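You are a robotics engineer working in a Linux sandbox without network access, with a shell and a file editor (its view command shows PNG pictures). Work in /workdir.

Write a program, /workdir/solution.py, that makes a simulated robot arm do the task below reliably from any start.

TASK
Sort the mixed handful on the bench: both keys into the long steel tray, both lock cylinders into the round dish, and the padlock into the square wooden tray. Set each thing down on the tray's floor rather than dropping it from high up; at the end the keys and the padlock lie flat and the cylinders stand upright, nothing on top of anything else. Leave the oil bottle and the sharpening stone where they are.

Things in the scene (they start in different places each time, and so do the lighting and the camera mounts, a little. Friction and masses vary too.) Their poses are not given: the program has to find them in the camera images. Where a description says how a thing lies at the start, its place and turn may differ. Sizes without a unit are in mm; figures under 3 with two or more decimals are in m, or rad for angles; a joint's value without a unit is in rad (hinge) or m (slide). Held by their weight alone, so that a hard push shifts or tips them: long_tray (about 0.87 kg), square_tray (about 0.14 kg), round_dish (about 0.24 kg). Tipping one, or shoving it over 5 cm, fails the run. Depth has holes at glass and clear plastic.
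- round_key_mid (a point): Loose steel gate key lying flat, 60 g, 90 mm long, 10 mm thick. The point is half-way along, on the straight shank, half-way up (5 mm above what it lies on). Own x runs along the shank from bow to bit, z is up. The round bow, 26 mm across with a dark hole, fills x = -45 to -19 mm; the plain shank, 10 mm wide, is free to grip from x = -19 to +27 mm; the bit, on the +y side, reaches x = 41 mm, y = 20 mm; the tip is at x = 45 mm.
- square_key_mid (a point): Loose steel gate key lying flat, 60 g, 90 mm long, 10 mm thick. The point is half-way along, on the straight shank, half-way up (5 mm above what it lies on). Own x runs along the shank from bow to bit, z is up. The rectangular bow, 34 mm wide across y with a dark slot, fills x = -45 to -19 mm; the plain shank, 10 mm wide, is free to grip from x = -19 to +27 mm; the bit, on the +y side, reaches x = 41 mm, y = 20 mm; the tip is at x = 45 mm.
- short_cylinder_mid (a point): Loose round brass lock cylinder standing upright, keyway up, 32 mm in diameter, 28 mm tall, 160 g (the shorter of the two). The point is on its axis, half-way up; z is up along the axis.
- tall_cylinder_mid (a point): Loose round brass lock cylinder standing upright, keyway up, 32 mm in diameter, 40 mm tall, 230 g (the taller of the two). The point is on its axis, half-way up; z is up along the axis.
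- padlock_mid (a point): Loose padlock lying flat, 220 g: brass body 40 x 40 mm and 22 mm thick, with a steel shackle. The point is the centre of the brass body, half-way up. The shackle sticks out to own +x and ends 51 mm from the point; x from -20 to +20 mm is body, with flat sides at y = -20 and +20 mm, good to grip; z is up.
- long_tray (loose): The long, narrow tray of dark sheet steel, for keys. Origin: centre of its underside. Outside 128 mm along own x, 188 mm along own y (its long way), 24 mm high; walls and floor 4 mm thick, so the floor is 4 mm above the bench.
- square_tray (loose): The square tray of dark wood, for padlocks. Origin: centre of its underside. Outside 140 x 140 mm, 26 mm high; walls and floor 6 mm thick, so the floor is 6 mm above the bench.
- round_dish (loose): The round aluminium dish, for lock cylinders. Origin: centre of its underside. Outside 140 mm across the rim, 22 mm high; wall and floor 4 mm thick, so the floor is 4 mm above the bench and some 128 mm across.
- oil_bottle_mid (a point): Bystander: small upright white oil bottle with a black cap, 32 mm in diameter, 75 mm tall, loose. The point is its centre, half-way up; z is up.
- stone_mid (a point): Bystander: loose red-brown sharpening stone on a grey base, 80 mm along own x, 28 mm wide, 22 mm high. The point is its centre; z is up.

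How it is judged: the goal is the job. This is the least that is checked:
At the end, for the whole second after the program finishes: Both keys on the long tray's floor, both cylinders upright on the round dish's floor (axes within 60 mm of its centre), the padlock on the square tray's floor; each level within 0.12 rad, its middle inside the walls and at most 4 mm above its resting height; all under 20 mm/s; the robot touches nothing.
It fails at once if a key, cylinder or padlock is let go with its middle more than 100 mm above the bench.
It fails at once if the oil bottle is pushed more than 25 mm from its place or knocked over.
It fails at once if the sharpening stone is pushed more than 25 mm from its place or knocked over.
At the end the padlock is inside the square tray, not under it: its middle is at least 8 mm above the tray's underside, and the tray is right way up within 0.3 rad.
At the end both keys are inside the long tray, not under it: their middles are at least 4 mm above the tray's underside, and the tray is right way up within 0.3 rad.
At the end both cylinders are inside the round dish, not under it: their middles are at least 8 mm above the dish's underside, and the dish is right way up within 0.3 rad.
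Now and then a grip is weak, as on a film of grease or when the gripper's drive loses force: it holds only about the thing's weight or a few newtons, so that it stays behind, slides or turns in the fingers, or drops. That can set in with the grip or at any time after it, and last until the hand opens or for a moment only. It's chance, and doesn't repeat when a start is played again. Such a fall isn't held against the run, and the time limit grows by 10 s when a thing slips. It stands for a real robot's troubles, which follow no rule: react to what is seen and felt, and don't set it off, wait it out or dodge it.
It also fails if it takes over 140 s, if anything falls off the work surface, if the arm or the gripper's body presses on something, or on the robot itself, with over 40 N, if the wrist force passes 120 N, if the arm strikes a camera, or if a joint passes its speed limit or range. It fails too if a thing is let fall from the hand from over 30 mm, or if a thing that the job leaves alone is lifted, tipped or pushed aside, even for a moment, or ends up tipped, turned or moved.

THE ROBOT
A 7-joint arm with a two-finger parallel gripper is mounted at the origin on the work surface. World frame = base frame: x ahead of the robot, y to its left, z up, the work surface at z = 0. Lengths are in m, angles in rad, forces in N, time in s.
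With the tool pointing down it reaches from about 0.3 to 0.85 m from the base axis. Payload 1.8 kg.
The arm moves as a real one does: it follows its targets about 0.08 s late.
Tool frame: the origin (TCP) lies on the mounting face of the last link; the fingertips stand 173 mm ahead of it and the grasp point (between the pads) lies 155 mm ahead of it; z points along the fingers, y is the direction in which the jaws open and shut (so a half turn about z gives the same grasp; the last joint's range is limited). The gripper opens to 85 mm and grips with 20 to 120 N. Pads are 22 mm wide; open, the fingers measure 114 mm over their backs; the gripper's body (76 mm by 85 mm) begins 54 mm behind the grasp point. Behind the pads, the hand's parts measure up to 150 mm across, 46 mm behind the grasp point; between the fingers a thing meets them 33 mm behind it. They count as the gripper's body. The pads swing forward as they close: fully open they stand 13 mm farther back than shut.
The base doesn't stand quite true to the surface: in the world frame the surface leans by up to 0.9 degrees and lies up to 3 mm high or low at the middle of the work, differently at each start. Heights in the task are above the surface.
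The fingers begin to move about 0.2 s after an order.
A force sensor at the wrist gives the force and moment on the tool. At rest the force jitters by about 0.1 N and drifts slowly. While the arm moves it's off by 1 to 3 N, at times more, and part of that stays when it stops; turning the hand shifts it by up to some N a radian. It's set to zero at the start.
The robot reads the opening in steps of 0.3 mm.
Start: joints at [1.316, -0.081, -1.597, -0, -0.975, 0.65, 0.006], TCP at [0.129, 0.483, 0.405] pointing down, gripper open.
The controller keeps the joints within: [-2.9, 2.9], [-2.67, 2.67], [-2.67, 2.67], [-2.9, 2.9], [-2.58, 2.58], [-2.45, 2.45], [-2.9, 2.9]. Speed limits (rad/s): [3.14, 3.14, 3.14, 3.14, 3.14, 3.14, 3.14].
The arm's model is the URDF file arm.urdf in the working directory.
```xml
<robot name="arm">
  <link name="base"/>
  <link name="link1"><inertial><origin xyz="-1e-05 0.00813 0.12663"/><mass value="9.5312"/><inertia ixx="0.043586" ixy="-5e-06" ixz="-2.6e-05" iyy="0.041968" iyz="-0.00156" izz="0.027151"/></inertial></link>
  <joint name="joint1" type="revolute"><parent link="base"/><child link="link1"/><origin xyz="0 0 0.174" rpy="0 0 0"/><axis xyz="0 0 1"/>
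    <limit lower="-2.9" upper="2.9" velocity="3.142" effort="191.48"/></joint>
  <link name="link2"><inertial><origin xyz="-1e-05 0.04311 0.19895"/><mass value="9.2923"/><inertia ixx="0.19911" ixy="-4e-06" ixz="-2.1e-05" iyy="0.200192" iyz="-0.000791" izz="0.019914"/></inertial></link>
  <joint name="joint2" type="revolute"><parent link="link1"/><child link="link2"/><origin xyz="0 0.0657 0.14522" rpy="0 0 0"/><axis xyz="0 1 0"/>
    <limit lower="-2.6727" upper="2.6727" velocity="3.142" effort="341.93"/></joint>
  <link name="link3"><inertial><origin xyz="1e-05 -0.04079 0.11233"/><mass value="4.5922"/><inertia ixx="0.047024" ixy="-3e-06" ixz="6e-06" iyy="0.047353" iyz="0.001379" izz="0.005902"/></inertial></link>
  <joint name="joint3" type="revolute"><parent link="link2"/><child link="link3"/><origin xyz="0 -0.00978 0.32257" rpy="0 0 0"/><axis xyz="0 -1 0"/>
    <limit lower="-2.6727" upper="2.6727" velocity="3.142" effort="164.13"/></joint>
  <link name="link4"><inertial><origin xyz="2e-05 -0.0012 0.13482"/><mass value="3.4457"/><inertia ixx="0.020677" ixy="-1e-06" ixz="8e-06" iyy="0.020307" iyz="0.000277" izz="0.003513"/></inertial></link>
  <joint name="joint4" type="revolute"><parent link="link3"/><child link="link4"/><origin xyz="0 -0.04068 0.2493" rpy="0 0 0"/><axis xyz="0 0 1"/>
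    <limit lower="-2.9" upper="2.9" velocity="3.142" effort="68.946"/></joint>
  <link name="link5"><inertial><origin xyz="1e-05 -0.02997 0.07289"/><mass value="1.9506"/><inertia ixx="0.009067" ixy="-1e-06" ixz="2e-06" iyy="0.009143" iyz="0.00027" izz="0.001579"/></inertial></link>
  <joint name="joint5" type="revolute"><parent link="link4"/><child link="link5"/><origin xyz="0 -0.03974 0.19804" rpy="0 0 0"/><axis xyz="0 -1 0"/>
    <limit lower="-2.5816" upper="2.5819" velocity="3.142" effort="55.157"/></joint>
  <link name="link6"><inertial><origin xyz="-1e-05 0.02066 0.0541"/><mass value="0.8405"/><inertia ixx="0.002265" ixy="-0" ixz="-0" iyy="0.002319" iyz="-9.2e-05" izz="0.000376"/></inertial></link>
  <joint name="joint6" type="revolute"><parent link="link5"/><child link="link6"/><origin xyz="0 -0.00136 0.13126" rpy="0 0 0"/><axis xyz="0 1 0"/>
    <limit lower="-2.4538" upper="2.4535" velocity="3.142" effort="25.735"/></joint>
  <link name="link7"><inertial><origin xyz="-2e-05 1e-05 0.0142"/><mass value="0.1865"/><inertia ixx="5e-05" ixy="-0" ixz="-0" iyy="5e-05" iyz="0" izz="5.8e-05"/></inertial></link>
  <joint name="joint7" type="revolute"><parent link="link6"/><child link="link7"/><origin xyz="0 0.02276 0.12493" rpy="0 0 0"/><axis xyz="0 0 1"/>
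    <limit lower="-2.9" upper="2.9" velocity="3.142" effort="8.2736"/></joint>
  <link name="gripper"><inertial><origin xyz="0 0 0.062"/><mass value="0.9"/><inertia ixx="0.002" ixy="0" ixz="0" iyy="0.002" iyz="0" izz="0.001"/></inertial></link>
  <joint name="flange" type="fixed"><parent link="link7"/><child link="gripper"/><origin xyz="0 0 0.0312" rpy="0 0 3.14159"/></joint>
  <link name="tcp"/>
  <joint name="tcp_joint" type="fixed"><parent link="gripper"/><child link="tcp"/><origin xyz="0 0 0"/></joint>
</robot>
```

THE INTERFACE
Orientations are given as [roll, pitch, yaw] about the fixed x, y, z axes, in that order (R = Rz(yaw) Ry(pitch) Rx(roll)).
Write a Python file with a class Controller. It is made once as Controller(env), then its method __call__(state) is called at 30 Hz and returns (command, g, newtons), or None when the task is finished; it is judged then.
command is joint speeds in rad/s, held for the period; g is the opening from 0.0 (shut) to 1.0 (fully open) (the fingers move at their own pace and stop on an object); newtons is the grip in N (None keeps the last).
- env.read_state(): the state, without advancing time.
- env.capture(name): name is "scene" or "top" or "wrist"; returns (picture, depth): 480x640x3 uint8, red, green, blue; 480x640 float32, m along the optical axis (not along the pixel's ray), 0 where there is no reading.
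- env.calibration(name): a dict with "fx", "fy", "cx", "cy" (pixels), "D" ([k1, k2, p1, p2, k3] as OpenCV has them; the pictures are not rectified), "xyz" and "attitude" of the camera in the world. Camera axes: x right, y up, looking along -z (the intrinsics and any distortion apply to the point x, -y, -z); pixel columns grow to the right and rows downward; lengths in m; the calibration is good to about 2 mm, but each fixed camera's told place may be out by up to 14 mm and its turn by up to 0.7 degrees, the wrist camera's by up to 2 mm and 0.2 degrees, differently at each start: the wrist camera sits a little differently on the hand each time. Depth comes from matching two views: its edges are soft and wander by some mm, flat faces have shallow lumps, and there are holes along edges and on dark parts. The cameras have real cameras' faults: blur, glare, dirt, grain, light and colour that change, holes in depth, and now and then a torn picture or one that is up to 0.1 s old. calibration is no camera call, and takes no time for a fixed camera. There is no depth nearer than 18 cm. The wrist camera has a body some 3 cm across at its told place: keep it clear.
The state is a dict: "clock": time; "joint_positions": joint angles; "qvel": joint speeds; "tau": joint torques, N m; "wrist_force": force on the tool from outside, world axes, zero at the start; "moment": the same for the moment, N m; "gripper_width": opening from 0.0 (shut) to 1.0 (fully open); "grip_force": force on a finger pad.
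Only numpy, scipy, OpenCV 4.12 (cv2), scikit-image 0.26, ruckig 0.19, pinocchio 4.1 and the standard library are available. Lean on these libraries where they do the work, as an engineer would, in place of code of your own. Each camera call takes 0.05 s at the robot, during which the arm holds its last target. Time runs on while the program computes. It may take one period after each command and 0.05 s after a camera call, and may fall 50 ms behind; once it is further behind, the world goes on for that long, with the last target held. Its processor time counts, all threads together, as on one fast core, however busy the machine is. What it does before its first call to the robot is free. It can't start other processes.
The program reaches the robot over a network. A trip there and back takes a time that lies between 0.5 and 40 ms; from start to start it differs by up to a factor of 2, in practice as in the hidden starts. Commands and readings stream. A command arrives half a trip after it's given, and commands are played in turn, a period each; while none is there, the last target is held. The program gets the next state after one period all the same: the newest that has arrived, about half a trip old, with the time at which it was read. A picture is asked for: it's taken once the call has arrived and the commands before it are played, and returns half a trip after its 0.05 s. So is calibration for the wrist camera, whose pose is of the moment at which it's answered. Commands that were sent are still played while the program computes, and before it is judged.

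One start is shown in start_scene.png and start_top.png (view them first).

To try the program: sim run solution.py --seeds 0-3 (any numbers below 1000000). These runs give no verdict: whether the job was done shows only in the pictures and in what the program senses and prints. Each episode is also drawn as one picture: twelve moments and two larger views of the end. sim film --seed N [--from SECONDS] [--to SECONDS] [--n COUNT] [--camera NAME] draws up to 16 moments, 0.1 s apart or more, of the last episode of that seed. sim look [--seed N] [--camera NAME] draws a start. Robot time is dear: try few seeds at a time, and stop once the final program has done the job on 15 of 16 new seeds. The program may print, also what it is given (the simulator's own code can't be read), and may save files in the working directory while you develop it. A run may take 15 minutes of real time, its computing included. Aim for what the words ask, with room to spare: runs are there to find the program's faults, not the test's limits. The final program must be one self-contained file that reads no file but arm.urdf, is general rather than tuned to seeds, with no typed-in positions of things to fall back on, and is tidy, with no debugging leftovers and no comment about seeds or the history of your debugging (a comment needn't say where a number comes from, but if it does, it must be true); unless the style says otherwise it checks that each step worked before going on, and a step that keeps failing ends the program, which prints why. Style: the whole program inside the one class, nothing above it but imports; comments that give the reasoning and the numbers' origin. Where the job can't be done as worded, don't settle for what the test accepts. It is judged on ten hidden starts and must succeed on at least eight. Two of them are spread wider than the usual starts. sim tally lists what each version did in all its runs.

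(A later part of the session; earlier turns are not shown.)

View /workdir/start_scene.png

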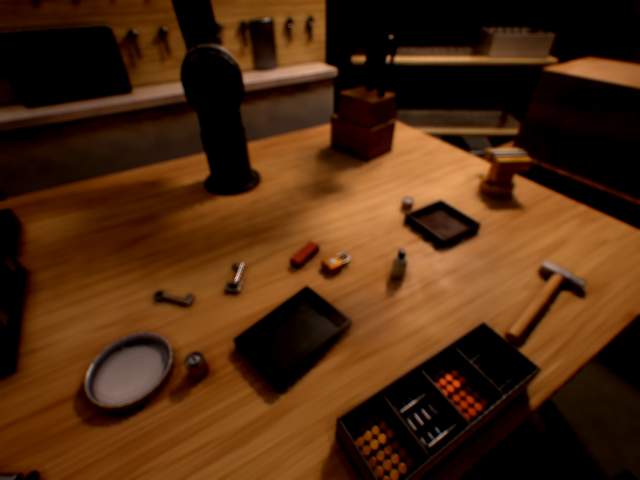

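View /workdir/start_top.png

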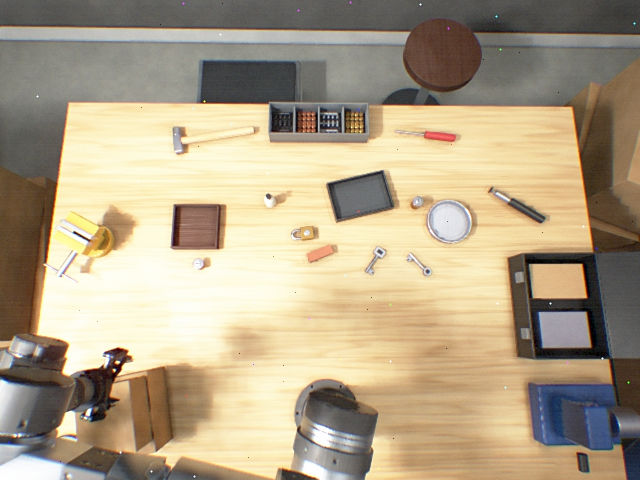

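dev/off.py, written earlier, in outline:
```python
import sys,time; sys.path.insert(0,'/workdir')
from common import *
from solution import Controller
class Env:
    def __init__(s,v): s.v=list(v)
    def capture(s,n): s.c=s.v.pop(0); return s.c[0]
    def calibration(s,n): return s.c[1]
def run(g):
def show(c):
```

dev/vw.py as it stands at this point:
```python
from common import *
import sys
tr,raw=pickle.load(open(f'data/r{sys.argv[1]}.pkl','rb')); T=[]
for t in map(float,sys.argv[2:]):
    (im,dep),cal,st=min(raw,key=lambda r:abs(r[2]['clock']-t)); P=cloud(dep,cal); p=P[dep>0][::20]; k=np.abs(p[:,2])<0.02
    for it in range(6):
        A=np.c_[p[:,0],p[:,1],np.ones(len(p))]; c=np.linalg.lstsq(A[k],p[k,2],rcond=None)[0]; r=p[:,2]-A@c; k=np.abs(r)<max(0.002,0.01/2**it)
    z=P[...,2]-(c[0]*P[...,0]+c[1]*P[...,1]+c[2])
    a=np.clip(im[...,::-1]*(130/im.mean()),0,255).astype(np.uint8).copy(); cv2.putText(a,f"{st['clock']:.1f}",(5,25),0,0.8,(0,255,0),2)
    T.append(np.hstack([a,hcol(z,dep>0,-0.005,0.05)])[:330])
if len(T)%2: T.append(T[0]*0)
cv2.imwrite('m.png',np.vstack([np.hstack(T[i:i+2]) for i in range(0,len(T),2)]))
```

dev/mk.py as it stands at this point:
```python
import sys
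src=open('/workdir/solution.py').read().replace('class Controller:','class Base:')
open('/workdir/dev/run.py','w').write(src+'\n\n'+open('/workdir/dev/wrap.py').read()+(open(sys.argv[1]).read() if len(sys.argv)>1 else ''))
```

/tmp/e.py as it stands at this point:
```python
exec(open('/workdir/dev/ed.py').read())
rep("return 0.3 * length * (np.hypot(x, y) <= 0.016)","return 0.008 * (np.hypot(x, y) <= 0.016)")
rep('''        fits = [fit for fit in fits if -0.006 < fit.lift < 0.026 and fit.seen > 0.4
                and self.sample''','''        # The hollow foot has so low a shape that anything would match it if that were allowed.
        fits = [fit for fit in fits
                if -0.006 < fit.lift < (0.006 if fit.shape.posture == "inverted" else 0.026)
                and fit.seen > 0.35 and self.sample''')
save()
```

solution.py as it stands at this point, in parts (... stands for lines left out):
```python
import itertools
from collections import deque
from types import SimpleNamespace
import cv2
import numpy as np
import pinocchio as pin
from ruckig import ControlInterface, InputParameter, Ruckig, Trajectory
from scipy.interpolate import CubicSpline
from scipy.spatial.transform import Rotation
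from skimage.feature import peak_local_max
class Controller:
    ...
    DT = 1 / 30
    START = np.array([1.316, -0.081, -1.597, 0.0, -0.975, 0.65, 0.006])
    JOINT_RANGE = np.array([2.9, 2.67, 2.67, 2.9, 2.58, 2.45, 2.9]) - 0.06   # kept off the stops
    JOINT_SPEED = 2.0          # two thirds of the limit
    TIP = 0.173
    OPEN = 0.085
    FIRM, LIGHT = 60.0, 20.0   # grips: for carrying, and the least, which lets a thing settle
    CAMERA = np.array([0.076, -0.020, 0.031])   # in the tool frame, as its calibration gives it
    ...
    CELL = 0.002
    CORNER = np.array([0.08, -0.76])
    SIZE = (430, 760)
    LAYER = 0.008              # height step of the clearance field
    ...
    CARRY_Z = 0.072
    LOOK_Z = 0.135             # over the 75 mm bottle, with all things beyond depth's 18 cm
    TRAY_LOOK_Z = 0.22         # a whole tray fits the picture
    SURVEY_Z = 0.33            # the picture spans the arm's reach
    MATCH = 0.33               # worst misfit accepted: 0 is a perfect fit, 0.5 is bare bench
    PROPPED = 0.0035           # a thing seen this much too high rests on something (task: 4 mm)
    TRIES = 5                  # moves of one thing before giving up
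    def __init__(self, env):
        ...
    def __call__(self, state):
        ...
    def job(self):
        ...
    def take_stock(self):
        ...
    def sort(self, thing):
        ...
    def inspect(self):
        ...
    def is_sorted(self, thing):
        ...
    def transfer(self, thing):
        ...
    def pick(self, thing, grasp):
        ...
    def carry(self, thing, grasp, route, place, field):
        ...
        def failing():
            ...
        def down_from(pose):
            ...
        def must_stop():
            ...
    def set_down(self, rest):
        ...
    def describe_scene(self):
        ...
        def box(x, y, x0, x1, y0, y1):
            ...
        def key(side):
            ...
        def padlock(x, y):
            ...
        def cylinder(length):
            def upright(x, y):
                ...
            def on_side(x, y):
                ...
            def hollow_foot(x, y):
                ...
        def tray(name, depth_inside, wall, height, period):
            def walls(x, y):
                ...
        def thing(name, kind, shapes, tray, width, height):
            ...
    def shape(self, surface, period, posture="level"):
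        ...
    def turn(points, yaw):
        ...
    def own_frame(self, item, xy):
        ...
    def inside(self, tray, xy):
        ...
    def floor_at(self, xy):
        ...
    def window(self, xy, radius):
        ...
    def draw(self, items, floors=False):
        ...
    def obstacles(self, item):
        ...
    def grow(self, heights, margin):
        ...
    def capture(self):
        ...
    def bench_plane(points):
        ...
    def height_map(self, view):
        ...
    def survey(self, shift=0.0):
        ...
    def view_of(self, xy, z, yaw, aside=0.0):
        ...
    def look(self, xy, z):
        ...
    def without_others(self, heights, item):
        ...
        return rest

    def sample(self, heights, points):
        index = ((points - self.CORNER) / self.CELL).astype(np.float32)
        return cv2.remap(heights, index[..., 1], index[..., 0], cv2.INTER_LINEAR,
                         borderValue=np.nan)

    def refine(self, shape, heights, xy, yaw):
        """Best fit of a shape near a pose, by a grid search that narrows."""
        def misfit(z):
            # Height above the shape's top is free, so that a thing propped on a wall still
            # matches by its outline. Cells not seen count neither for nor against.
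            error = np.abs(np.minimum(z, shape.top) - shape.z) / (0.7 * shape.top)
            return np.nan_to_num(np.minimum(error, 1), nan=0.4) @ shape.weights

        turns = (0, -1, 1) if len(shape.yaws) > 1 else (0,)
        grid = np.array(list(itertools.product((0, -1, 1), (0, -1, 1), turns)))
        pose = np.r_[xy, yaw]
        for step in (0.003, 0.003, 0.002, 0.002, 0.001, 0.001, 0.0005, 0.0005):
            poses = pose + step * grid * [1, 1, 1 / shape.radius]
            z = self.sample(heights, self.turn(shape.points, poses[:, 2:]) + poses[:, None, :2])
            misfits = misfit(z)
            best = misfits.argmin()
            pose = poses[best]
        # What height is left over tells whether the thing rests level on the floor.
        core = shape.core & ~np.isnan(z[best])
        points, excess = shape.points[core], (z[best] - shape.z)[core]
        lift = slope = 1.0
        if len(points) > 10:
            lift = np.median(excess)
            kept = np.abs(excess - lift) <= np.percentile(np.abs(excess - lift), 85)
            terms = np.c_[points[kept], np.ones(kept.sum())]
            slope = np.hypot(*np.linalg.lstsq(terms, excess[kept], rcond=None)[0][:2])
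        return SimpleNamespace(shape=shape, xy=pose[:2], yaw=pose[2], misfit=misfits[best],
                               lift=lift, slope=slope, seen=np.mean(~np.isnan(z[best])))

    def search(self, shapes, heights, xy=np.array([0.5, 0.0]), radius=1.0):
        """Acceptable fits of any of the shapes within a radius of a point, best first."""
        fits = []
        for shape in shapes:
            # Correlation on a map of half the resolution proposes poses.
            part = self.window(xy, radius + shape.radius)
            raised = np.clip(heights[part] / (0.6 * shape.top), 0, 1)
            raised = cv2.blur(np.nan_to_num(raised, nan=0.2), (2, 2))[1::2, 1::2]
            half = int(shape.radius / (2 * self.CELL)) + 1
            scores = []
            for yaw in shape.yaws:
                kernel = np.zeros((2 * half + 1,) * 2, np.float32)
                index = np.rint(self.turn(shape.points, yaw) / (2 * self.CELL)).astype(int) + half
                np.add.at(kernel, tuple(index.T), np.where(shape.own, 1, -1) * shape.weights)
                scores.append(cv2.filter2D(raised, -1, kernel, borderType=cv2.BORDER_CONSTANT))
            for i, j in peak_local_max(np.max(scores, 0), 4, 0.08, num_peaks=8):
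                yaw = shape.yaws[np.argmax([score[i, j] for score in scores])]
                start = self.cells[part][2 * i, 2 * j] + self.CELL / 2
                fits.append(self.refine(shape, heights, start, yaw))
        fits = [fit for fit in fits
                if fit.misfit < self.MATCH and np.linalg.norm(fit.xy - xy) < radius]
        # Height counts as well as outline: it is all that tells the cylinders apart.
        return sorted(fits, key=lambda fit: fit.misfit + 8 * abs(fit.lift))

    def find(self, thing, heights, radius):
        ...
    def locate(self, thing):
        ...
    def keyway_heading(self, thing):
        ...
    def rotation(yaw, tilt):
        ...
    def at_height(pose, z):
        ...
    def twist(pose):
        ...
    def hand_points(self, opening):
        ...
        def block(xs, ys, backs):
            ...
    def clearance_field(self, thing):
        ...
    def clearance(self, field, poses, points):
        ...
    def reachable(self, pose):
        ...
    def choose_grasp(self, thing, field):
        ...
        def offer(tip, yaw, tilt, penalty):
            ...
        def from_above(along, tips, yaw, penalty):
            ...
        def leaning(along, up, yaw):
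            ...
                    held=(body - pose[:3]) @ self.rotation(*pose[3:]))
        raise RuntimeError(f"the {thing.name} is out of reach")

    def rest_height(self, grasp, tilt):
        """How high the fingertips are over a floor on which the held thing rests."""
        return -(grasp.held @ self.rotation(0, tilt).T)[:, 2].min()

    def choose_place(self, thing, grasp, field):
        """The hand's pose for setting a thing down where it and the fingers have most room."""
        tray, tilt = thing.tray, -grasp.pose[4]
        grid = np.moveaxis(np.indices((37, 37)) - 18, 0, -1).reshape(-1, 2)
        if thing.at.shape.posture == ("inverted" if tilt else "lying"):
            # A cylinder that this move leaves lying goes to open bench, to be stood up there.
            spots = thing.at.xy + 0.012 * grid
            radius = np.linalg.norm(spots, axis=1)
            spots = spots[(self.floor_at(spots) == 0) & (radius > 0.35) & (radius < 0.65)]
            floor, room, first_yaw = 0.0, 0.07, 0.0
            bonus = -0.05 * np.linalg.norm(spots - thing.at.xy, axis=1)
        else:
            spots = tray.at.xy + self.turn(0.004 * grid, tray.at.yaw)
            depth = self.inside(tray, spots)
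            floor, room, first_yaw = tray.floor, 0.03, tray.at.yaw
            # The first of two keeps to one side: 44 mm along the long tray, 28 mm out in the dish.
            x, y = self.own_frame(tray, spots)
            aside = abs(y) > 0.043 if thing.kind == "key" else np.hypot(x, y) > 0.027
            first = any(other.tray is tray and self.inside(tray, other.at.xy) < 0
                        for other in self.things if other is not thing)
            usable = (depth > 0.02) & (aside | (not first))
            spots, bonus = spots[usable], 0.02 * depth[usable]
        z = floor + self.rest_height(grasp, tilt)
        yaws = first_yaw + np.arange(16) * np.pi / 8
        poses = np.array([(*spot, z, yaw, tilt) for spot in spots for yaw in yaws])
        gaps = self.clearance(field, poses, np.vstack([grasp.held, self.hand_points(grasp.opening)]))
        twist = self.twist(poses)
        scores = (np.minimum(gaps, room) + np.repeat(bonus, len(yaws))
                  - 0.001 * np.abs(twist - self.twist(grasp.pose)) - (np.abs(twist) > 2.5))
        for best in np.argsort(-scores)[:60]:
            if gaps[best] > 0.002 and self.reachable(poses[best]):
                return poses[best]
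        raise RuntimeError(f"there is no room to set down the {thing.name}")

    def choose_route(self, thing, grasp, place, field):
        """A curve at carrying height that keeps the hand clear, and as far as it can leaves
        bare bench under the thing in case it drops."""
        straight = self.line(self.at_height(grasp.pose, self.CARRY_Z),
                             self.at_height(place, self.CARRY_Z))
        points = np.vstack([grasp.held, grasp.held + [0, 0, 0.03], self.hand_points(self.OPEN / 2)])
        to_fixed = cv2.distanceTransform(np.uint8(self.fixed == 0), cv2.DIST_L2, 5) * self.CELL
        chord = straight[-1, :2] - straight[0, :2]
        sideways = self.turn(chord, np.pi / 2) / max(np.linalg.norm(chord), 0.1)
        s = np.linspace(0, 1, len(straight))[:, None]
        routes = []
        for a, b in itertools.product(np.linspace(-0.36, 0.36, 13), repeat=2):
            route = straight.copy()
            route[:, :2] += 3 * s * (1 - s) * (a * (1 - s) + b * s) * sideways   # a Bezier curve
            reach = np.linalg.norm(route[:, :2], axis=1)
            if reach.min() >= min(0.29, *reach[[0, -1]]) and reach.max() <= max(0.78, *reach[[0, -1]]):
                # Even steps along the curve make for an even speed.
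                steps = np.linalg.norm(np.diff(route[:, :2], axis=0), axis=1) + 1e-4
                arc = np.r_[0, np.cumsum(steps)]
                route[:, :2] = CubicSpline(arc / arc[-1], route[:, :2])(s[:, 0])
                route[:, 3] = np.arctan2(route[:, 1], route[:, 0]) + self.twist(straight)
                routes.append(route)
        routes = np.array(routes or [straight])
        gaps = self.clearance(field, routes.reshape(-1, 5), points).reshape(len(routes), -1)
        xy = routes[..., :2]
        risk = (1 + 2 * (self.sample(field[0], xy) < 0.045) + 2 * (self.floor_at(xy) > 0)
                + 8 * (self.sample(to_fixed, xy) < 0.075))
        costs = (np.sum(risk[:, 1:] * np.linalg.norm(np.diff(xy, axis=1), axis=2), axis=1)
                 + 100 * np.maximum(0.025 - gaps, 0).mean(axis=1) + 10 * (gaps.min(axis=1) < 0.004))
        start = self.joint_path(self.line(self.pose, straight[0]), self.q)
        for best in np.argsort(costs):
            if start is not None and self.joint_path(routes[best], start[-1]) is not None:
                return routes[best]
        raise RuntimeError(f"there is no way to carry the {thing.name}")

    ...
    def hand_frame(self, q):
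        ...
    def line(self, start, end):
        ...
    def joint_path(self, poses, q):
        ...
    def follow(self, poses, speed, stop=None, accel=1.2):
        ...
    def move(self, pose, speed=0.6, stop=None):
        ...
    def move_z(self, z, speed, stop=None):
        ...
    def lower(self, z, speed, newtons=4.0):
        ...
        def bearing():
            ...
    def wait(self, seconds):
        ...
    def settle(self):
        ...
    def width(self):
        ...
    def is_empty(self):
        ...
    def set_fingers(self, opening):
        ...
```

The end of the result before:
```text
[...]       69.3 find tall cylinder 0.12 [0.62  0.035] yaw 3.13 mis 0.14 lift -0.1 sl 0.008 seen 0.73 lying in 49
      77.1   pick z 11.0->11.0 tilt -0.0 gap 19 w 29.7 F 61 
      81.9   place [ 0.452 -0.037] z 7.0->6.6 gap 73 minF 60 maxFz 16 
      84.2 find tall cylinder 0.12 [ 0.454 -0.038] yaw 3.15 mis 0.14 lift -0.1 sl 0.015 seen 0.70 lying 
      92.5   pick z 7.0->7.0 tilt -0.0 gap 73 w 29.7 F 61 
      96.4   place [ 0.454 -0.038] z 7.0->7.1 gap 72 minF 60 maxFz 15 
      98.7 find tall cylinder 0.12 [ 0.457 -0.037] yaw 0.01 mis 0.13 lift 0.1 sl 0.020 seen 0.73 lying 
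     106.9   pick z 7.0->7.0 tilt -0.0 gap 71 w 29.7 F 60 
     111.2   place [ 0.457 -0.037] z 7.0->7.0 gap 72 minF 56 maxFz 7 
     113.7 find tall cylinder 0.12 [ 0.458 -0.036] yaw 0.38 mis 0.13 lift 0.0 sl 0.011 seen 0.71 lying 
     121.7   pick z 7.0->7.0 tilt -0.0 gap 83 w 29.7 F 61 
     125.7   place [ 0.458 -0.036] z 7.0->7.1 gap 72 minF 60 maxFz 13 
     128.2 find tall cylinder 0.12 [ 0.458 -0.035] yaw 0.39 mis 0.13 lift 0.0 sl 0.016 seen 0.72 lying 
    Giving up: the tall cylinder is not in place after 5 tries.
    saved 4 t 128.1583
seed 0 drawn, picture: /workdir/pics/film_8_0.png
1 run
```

```bash
cd /workdir; cat > dev/reach.py <<'E'
from off import *
c=Controller(None)
for r in (0.28,0.32,0.38,0.45,0.5,0.55,0.6,0.65,0.7,0.75,0.8,0.84):
    c.pose=np.array([min(max(r-0.04,0.25),0.75),0,0.135,0,0]); c.q=c.joint_path([c.pose],c.START*[0,1,1,1,1,1,1])[0]
    row=''
    for h in np.arange(12)*np.pi/6:
        row+=' '+''.join('x' if c.reachable(np.r_[r,0,0.011,h+np.pi*f,np.pi/4*(1-2*f)]) else '.' for f in (0,1))
    print(r,row,c.reachable(np.r_[r,0,0.0,0,0]),c.q.round(2), [c.joint_path([np.array([min(max(r-0.04,0.25),0.8),0,z,0,0])],c.q) is not None for z in (0.135,0.22,0.33)])
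E
python3 dev/reach.py
```

```text
0.28  x. x. x. x. x. .. .. .. x. x. x. x. True [ 0.01 -0.76 -2.24 -0.   -1.46  0.2   0.01] [True, True, True]
0.32  x. x. xx xx x. .. .. .. x. xx xx x. True [ 0.01 -0.67 -2.2   0.   -1.36  0.25  0.01] [True, True, True]
0.38  x. x. xx xx xx .. .. .. xx xx xx x. True [ 0.01 -0.5  -2.1  -0.   -1.17  0.36  0.01] [True, True, True]
0.45  x. x. xx xx xx .. .. .. xx xx xx xx True [ 0.01 -0.3  -1.98  0.   -0.98  0.49  0.01] [True, True, True]
0.5  x. xx xx xx xx .. .. xx xx xx xx xx True [ 0.01 -0.17 -1.88  0.   -0.85  0.58  0.01] [True, True, True]
0.55  .. xx xx xx xx xx .. xx xx xx xx xx True [ 0.01 -0.04 -1.78 -0.   -0.74  0.67  0.01] [True, True, True]
0.6  .. .. xx xx xx xx .. xx xx xx xx .. True [ 0.01  0.09 -1.66 -0.   -0.63  0.76  0.01] [True, True, True]
0.65  .. .. xx xx xx xx .. xx xx xx xx .. True [ 0.01  0.22 -1.53  0.   -0.54  0.85  0.01] [True, True, True]
0.7  .. .. .. xx xx xx .. xx xx xx .. .. True [ 0.    0.36 -1.39  0.   -0.45  0.94  0.  ] [True, True, True]
0.75  .. .. .. xx xx xx .. xx xx xx .. .. True [ 0.    0.5  -1.22 -0.   -0.39  1.03  0.  ] [True, True, True]
0.8  .. .. .. .x xx xx .x xx xx .x .. .. True [ 0.    0.63 -1.07  0.   -0.34  1.1   0.  ] [True, True, True]
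0.84  .. .. .. .x .x xx .x xx .x .x .. .. True [ 0.    0.63 -1.07  0.   -0.34  1.1   0.  ] [True, True, False]
```

```bash
cd /workdir; cat > /tmp/e.py <<'E'
exec(open('/workdir/dev/ed.py').read())
block("    def choose_place","    def choose_route",'''    def choose_place(self, thing, grasp, field):
        """The hand's pose for setting a thing down where it and the fingers have most room."""
        tilt = -grasp.pose[4]
        grid = np.moveaxis(np.indices((37, 37)) - 18, 0, -1).reshape(-1, 2)
        if thing.at.shape.posture == ("inverted" if tilt else "lying"):
            poses, bonus, room = self.places_on_bench(thing, thing.at.xy + 0.014 * grid, field)
        else:
            poses, bonus, room = self.places_in_tray(thing, 0.004 * grid)
        poses[:, 2] += self.rest_height(grasp, tilt)
        poses[:, 4] = tilt
        gaps = self.clearance(field, poses, np.vstack([grasp.held, self.hand_points(grasp.opening)]))
        twist = self.twist(poses)
        scores = (np.minimum(gaps, room) + bonus - (gaps < 0.002) - (np.abs(twist) > 2.5)
                  - 0.001 * np.abs(twist - self.twist(grasp.pose)))
        for best in np.argsort(-scores)[:200]:
            if gaps[best] >= 0.002 and self.reachable(poses[best]):
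                return poses[best]
        raise RuntimeError(f"there is no room to set down the {thing.name}")

    def places_in_tray(self, thing, grid):
        """Poses on the floor of a thing's tray, how much each is liked, and the room wanted."""
        tray = thing.tray
        depth = tray.depth_inside(*grid.T)
        usable = depth > 0.018
        if any(other.tray is tray and self.inside(tray, other.at.xy) < 0
               for other in self.things if other is not thing):
            # The first of two keeps to one side, about half-way from the middle to the wall.
            usable &= abs(grid[:, 1]) > 0.043 if thing.kind == "key" else np.hypot(*grid.T) > 0.027
        yaws = tray.at.yaw + np.arange(16) * np.pi / 8
        poses = np.array([(*spot, tray.floor, yaw, 0) for spot in
                          tray.at.xy + self.turn(grid[usable], tray.at.yaw) for yaw in yaws])
        return poses, np.repeat(0.02 * depth[usable], len(yaws)), 0.03

    def places_on_bench(self, thing, spots, field):
        """The same for a cylinder that this move leaves lying. It goes to open bench nearby,
        crosswise to the arm, as only that way can the hand lean over it at any reach."""
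        reach = np.linalg.norm(spots, axis=1)
        spots = spots[(self.floor_at(spots) == 0) & (reach > 0.35) & (reach < 0.65)]
        poses = np.array([(*spot, 0, np.arctan2(spot[1], spot[0]) + side * np.pi / 2, 0)
                          for spot in spots for side in (1, -1)])
        hand = self.hand_points(thing.width + 0.02)
        lean_room = np.min([self.clearance(field, poses + [0, 0, 0.011, 0, lean], hand)
                            for lean in (np.pi / 4, -np.pi / 4)], axis=0)
        distance = np.linalg.norm(poses[:, :2] - thing.at.xy, axis=1)
        return poses, 2 * np.minimum(lean_room, 0.025) - 0.05 * distance, 0.05

''')
block("        turns = (0, -1, 1) if","        # What height is left",'''        # A sweep of every heading comes first: a shape turned end for end, or the short
        # cylinder turned crosswise, fits nearly as well as the right one.
        moves = (0, -1, 1)
        rounds = [np.array(list(itertools.product(0.003 * np.array(moves), 0.003 * np.array(moves),
                                                  shape.yaws)))]
        grid = np.array(list(itertools.product(moves, moves, moves if len(shape.yaws) > 1 else [0])))
        rounds += [step * grid * [1, 1, 1 / shape.radius]
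                   for step in (0.003, 0.002, 0.002, 0.001, 0.001, 0.0005, 0.0005)]
        pose = np.r_[xy, 0]
        for offsets in rounds:
            poses = pose + offsets
            z = self.sample(heights, self.turn(shape.points, poses[:, 2:]) + poses[:, None, :2])
            misfits = misfit(z)
            best = misfits.argmin()
            pose = poses[best]
''')
rep('''    def refine(self, shape, heights, xy, yaw):
        """Best fit of a shape near a pose,''','''    def refine(self, shape, heights, xy):
        """Best fit of a shape near a point,''')
rep('''                yaw = shape.yaws[np.argmax([score[i, j] for score in scores])]
''','')
rep("self.refine(shape, heights, start, yaw)","self.refine(shape, heights, start)")
rep("proposes poses.","proposes places.")
rep('''        moves = (0, -1, 1)
        rounds = [np.array(list(itertools.product(0.003 * np.array(moves), 0.003 * np.array(moves),
                                                  shape.yaws)))]
''','''        moves = np.array([0, -1, 1])
        rounds = [np.array(list(itertools.product(0.003 * moves, 0.003 * moves, shape.yaws)))]
''')
save()
E
python3 /tmp/e.py
cat > dev/off3.py <<'E'
from off import *
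tr,raw=pickle.load(open('data/r3.pkl','rb'))
c=Controller(Env(raw)); t=time.process_time(); run(c.take_stock()); print(time.process_time()-t); show(c)
def at(t):
    i=int(np.argmin([abs(r[2]['clock']-t) for r in raw])); c.env.v=list(raw[i:])
th=c.things[2]
for t,xy in ((56.4,(.487,.128)),(70.7,(.464,.116))):
    at(t); th.at.xy=np.array(xy); H=c.height_map(c.capture()); t0=time.process_time()
    R=c.without_others(H,th)
    print(t,[(f.shape.posture,f.xy.round(3),round(f.yaw,2),round(float(f.misfit),2),round(float(f.lift)*1e3,1)) for f in c.search(th.shapes,R,th.at.xy,0.12)],time.process_time()-t0)
    c.find(th,H,0.12)
    c.pose=np.array([.42,0.1,0.135,0.2,0]); c.q=c.joint_path([c.pose],c.START*[0,1,1,1,1,1,1])[0]
    th.at.yaw=3.4; t0=time.process_time(); f=c.clearance_field(th); g=c.choose_grasp(th,f); p=c.choose_place(th,g,f); c.choose_route(th,g,p,f); print(g.pose,p,time.process_time()-t0)
E
python3 dev/off3.py; python3 dev/vw.py 3 43.2 56.4 70.7 88.8
```

View /workdir/m.png

```text
1.511275737
long tray [ 0.5555 -0.4405] yaw 3.03 mis 0.238 lift -1.2 slope 0.004 seen 0.68
square tray [ 0.695 -0.082] yaw 1.36 mis 0.215 lift 0.7 slope 0.005 seen 0.71
round dish [0.484 0.432] yaw 0.00 mis 0.241 lift -1.3 slope 0.015 seen 0.82
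padlock [0.67  0.094] yaw 1.19 mis 0.115 lift -0.0 slope 0.003 seen 0.91
tall cylinder [ 0.4555 -0.314 ] yaw 0.00 mis 0.111 lift -0.9 slope 0.036 seen 0.87
short cylinder [0.4835 0.1295] yaw 0.00 mis 0.114 lift -1.3 slope 0.029 seen 0.95
first key [0.5705 0.1325] yaw 1.97 mis 0.158 lift -0.1 slope 0.017 seen 0.98
second key [0.3915 0.3045] yaw 3.79 mis 0.190 lift -0.5 slope 0.045 seen 0.96
56.4 [('lying', array([0.486, 0.126]), np.float64(1.94), 0.13, -0.2), ('level', array([0.488, 0.124]), np.float64(0.0), 0.21, 3.5), ('inverted', array([0.488, 0.126]), np.float64(0.0), 0.19, 22.7)] 0.06665379500000013
[ 0.4855      0.1265      0.007       6.54159265 -0.        ] [0.4575     0.1265     0.007      1.84055908 0.        ] 0.4595001439999997
70.7 [('lying', array([0.464, 0.116]), np.float64(2.01), 0.13, -0.1), ('level', array([0.466, 0.116]), np.float64(0.0), 0.21, 3.6), ('inverted', array([0.468, 0.116]), np.float64(0.0), 0.2, 22.7)] 0.07994878800000027
[ 0.464       0.116       0.007       6.54159265 -0.        ] [0.464      0.102      0.007      1.78718217 0.        ] 0.45098571499999984
```

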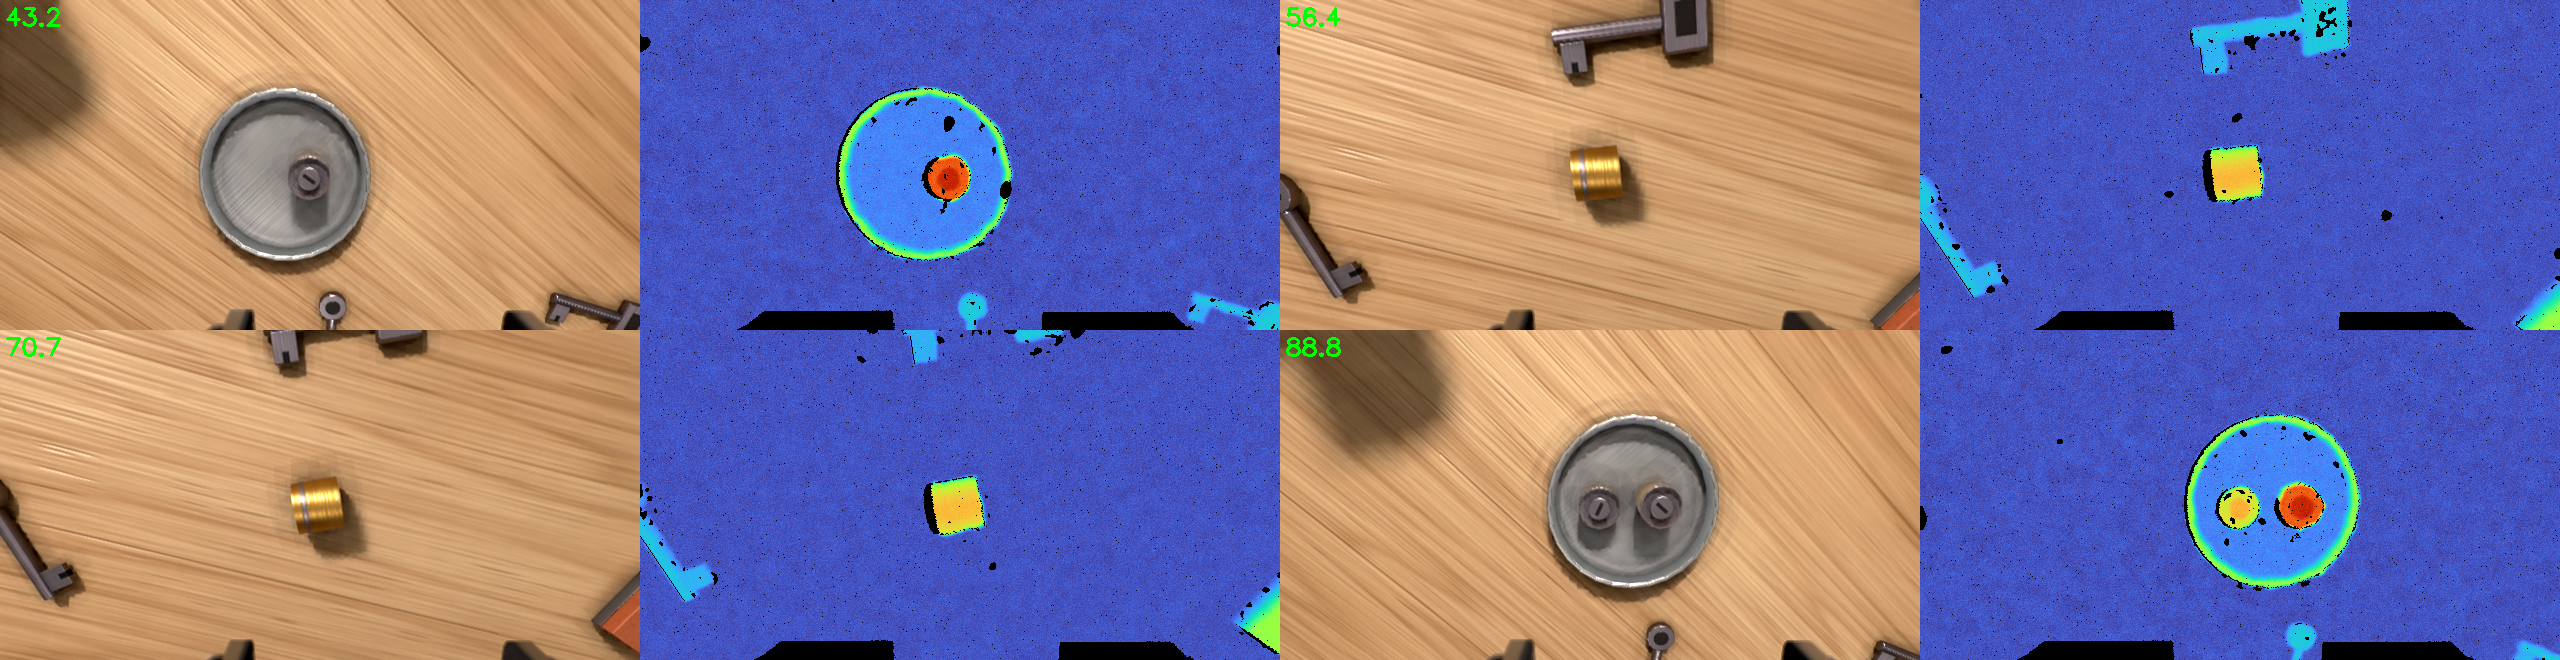

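```bash
cd /workdir; sed -i 's/^ORDER=.*/ORDER=(1,4)/' dev/stage2.py; python3 dev/mk.py dev/stage2.py; sim run dev/run.py --seeds 0; python3 dev/mk.py; sim run dev/run.py --seeds 2-4
```

```text
seed 0: ran (61.56 s, 3.15 s of it while the program computed)
  peaks (forces smoothed over 0.04 s; joint_speed as a share of its limit): {'wrist_N': 20.9, 'joint_speed': 0.64}
  printed:
       8.3 stock long tray [ 0.64 -0.26] 0.19 | square tray [0.53 0.33] 0.17 | round dish [0.61 0.03] 0.22 | padlock [0.45 0.19] 0.12 | tall cylinder [ 0.47 -0.06] 0.13 | short cylinder [0.45 0.11] 0.11 | first key [ 0.37 -0.35] 0.14 | second key [ 0.52 -0.2 ] 0.19
      11.8 find tall cylinder 0.12 [ 0.472 -0.061] yaw 0.00 mis 0.16 lift -0.8 sl 0.034 seen 0.68 level 
      15.7   pick z 5.0->5.0 tilt 0.0 gap 64 w 30.7 F 60 
      20.3 left on rim
      20.3   place [0.667 0.035] z 9.0->27.5 gap 0 minF 59 maxFz 12 shifted in the fingers
    21.6 s: the tall cylinder shifted in the fingers; looking again.
      22.6 find tall cylinder 0.12 [0.672 0.035] yaw 0.00 mis 0.19 lift 20.5 sl 0.119 seen 0.66 level 
      26.4   pick z 29.5->29.5 tilt 0.0 gap 150 w 30.4 F 60 
      30.4   place [0.576 0.031] z 9.0->11.2 gap 8 minF 59 maxFz 7 
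      32.8 find tall cylinder 0.12 [0.576 0.032] yaw 0.00 mis 0.15 lift -1.0 sl 0.014 seen 0.68 level in 35
      34.3 find second key 0.12 [ 0.519 -0.199] yaw 4.08 mis 0.15 lift -0.2 sl 0.026 seen 0.96 level 
      39.1   pick z 1.5->3.0 tilt -0.0 gap 40 w 7.8 F 67 
      44.1 left on rim
      44.1   place [ 0.66 -0.16] z 5.5->26.0 gap 0 minF 61 maxFz 15 shifted in the fingers
    45.4 s: the second key shifted in the fingers; looking again.
      47.1 find second key 0.12 [ 0.66  -0.131] yaw 1.26 mis 0.20 lift 18.5 sl 0.322 seen 0.71 level 
      51.5   pick z 18.5->18.5 tilt 0.0 gap 20 w 7.5 F 61 
      57.4   place [ 0.634 -0.302] z 4.0->-1.0 gap 14 minF 13 maxFz 19 shifted in the fingers
    58.8 s: the second key shifted in the fingers; looking again.
      59.9 find second key 0.12 [ 0.639 -0.294] yaw 6.06 mis 0.18 lift -0.3 sl 0.020 seen 0.96 level in 44
    Done: all five things were seen resting in their trays.
    saved 5 t 59.875
seed 0 drawn, picture: /workdir/pics/film_9_0.png
1 run
seed 2: ran (87.9 s, 5.13 s of it while the program computed)
  peaks (forces smoothed over 0.04 s; joint_speed as a share of its limit): {'wrist_N': 19.25, 'joint_speed': 0.64}
  printed:
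       8.4 stock long tray [ 0.65 -0.13] 0.19 | square tray [0.56 0.34] 0.18 | round dish [ 0.58 -0.36] 0.19 | padlock [ 0.41 -0.28] 0.12 | tall cylinder [0.53 0.19] 0.14 | short cylinder [ 0.42 -0.18] 0.12 | first key [0.38 0.3 ] 0.13 | second key [ 0.54 -0.02] 0.22
      11.5 find padlock 0.12 [ 0.405 -0.279] yaw 4.59 mis 0.11 lift 0.1 sl 0.006 seen 0.82 level 
      15.7   pick z 5.0->5.0 tilt 0.0 gap 77 w 38.5 F 65 
      21.7   place [0.558 0.337] z 11.0->10.3 gap 24 minF 64 maxFz 7 
      24.7 find padlock 0.12 [0.556 0.338] yaw 5.26 mis 0.11 lift 0.0 sl 0.004 seen 0.85 level in 63
      26.1 find tall cylinder 0.12 [0.531 0.188] yaw 0.00 mis 0.15 lift -0.9 sl 0.017 seen 0.69 level 
      30.0   pick z 5.0->5.0 tilt 0.0 gap 39 w 30.7 F 60 
      36.8   place [ 0.61  -0.366] z 9.0->9.3 gap 10 minF 59 maxFz 8 
      39.3 find tall cylinder 0.12 [ 0.612 -0.366] yaw 0.00 mis 0.16 lift -1.5 sl 0.070 seen 0.68 level in 31
      40.9 find short cylinder 0.12 [ 0.417 -0.175] yaw 0.00 mis 0.15 lift -1.2 sl 0.029 seen 0.71 level 
      44.5   pick z 5.0->5.0 tilt -0.0 gap 119 w 30.0 F 61 
      49.6   place [ 0.566 -0.354] z 9.0->8.9 gap 16 minF 60 maxFz 9 
      52.0 find short cylinder 0.12 [ 0.569 -0.355] yaw 0.00 mis 0.15 lift -1.4 sl 0.039 seen 0.72 level in 54
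      53.7 find second key 0.12 [ 0.538 -0.017] yaw 1.00 mis 0.15 lift -0.2 sl 0.038 seen 1.00 level 
      58.5   pick z 1.5->2.2 tilt 0.0 gap 37 w 7.8 F 67 
      63.2   place [ 0.642 -0.17 ] z 5.5->5.1 gap 14 minF 61 maxFz 18 
      65.7 find second key 0.12 [ 0.641 -0.167] yaw 0.22 mis 0.17 lift -0.3 sl 0.028 seen 0.97 level in 47
      67.9 find first key 0.12 [0.38  0.303] yaw 1.76 mis 0.12 lift 0.1 sl 0.027 seen 1.00 level 
      72.9   pick z 1.5->2.5 tilt 0.0 gap 63 w 7.8 F 67 
      78.3   place [ 0.653 -0.097] z 5.5->5.0 gap 20 minF 62 maxFz 19 
      80.8 find first key 0.12 [ 0.652 -0.095] yaw 0.60 mis 0.13 lift 0.1 sl 0.013 seen 0.99 level in 59
    Done: all five things were seen resting in their trays.
    saved 7 t 86.4167
seed 3: ran (93.2 s, 5.45 s of it while the program computed)
  peaks (forces smoothed over 0.04 s; joint_speed as a share of its limit): {'wrist_N': 17.75, 'joint_speed': 0.64}
  printed:
       8.4 stock long tray [0.44 0.47] 0.25 | square tray [ 0.62 -0.32] 0.17 | round dish [0.62 0.09] 0.21 | padlock [ 0.64 -0.19] 0.11 | tall cylinder [0.6  0.26] 0.14 | short cylinder [ 0.48 -0.36] 0.11 | first key [ 0.56 -0.07] 0.15 | second key [0.33 0.34] 0.19
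      11.5 find short cylinder 0.12 [ 0.48 -0.36] yaw 0.00 mis 0.15 lift -1.5 sl 0.010 seen 0.70 level 
      15.2   pick z 5.0->5.0 tilt -0.0 gap 40 w 30.0 F 60 
      17.0   place [0.627 0.122] z 9.0->14.5 gap 10 minF 18 maxFz 17 shifted in the fingers
    18.3 s: the short cylinder shifted in the fingers; looking again.
      19.2 find short cylinder 0.12 [ 0.482 -0.36 ] yaw 0.00 mis 0.15 lift -1.5 sl 0.040 seen 0.74 level 
      22.8   pick z 5.0->5.0 tilt -0.0 gap 38 w 30.0 F 60 
      28.7   place [0.627 0.122] z 9.0->8.8 gap 10 minF 60 maxFz 6 
      31.6 find short cylinder 0.12 [0.628 0.123] yaw 0.00 mis 0.15 lift -1.0 sl 0.035 seen 0.70 level in 35
      33.0 find tall cylinder 0.12 [0.601 0.262] yaw 0.00 mis 0.16 lift -0.9 sl 0.056 seen 0.65 level 
      36.9   pick z 5.0->5.0 tilt 0.0 gap 58 w 30.4 F 60 
      41.8   place [0.61  0.078] z 9.0->9.0 gap 16 minF 59 maxFz 8 
      44.4 find tall cylinder 0.12 [0.612 0.078] yaw 0.00 mis 0.15 lift -0.9 sl 0.037 seen 0.68 level in 47
      45.8 find first key 0.12 [ 0.557 -0.076] yaw 5.43 mis 0.12 lift 0.0 sl 0.018 seen 0.96 level 
      50.6   pick z 1.5->0.4 tilt 0.0 gap 49 w 7.8 F 66 
      56.8   place [0.446 0.427] z 5.5->3.0 gap 14 minF 62 maxFz 13 
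      59.4 find first key 0.12 [0.441 0.431] yaw 0.06 mis 0.18 lift 0.2 sl 0.018 seen 0.76 level in 46
      61.0 find second key 0.12 [0.33  0.335] yaw 5.53 mis 0.16 lift -0.2 sl 0.024 seen 0.95 level 
      66.7   pick z 1.5->-0.0 tilt 0.0 gap 40 w 7.8 F 67 
      71.9   place [0.447 0.504] z 5.5->3.0 gap 20 minF 61 maxFz 17 
      74.3 find second key 0.12 [0.444 0.508] yaw 0.84 mis 0.19 lift -0.4 sl 0.025 seen 0.82 level in 56
      76.8 find padlock 0.12 [ 0.64 -0.19] yaw -0.00 mis 0.12 lift 0.1 sl 0.002 seen 0.79 level 
      80.8   pick z 5.0->5.0 tilt 0.0 gap 19 w 38.2 F 66 
      84.4   place [ 0.623 -0.324] z 11.0->17.4 gap 24 minF 21 maxFz 8 shifted in the fingers
    85.7 s: the padlock shifted in the fingers; looking again.
      87.2 find padlock 0.12 [ 0.623 -0.324] yaw 0.62 mis 0.14 lift 0.1 sl 0.001 seen 0.74 level in 64
    Done: all five things were seen resting in their trays.
    saved 8 t 91.325
seed 4: ran (85.81 s, 5.12 s of it while the program computed)
  peaks (forces smoothed over 0.04 s; joint_speed as a share of its limit): {'wrist_N': 17.97, 'joint_speed': 0.64}
  printed:
       8.4 stock long tray [0.56 0.05] 0.21 | square tray [0.49 0.44] 0.19 | round dish [ 0.51 -0.29] 0.20 | padlock [ 0.42 -0.18] 0.10 | tall cylinder [0.38 0.24] 0.14 | short cylinder [ 0.64 -0.18] 0.11 | first key [ 0.31 -0.34] 0.15 | second key [0.56 0.26] 0.21
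      11.7 find first key 0.12 [ 0.314 -0.342] yaw 0.61 mis 0.12 lift 0.1 sl 0.013 seen 0.99 level 
      16.6   pick z 1.5->3.8 tilt 0.0 gap 115 w 7.8 F 68 
      22.4   place [0.551 0.006] z 5.5->6.5 gap 14 minF 61 maxFz 18 
      24.8 find first key 0.12 [0.552 0.015] yaw 6.07 mis 0.13 lift 0.0 sl 0.006 seen 0.96 level in 49
      26.5 find short cylinder 0.12 [ 0.636 -0.18 ] yaw 0.00 mis 0.14 lift -1.2 sl 0.051 seen 0.72 level 
      30.1   pick z 5.0->5.0 tilt -0.0 gap 55 w 30.0 F 61 
      35.1   place [ 0.508 -0.261] z 9.0->9.1 gap 10 minF 60 maxFz 9 
      37.9 find short cylinder 0.12 [ 0.51  -0.262] yaw 0.00 mis 0.14 lift -0.9 sl 0.054 seen 0.74 level in 38
      39.2 find padlock 0.12 [ 0.425 -0.181] yaw 1.71 mis 0.11 lift 0.1 sl 0.002 seen 0.80 level 
      43.3   pick z 5.0->5.0 tilt -0.0 gap 43 w 38.5 F 66 
      49.5   place [0.488 0.442] z 11.0->11.0 gap 24 minF 64 maxFz 8 
      51.9 find padlock 0.12 [0.492 0.446] yaw 3.77 mis 0.13 lift 0.2 sl 0.004 seen 0.76 level in 58
      53.4 find second key 0.12 [0.56  0.258] yaw 0.63 mis 0.15 lift -0.2 sl 0.030 seen 0.99 level 
      57.7   pick z 1.5->3.5 tilt 0.0 gap 64 w 7.8 F 65 
      62.0   place [0.569 0.086] z 5.5->6.4 gap 17 minF 61 maxFz 14 
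      64.4 find second key 0.12 [0.567 0.089] yaw 0.60 mis 0.17 lift -0.1 sl 0.029 seen 0.89 level in 58
      66.2 find tall cylinder 0.12 [0.383 0.24 ] yaw 0.00 mis 0.15 lift -0.9 sl 0.033 seen 0.69 level 
      70.1   pick z 5.0->5.0 tilt 0.0 gap 50 w 30.7 F 60 
      76.8   place [ 0.512 -0.306] z 9.0->9.2 gap 14 minF 59 maxFz 9 
      79.6 find tall cylinder 0.12 [ 0.515 -0.306] yaw 0.00 mis 0.15 lift -0.6 sl 0.043 seen 0.66 level in 50
    Done: all five things were seen resting in their trays.
    saved 6 t 84.3083
seed 2 drawn, picture: /workdir/pics/film_12_2.png
seed 3 drawn, picture: /workdir/pics/film_12_3.png
seed 4 drawn, picture: /workdir/pics/film_12_4.png
3 run
```

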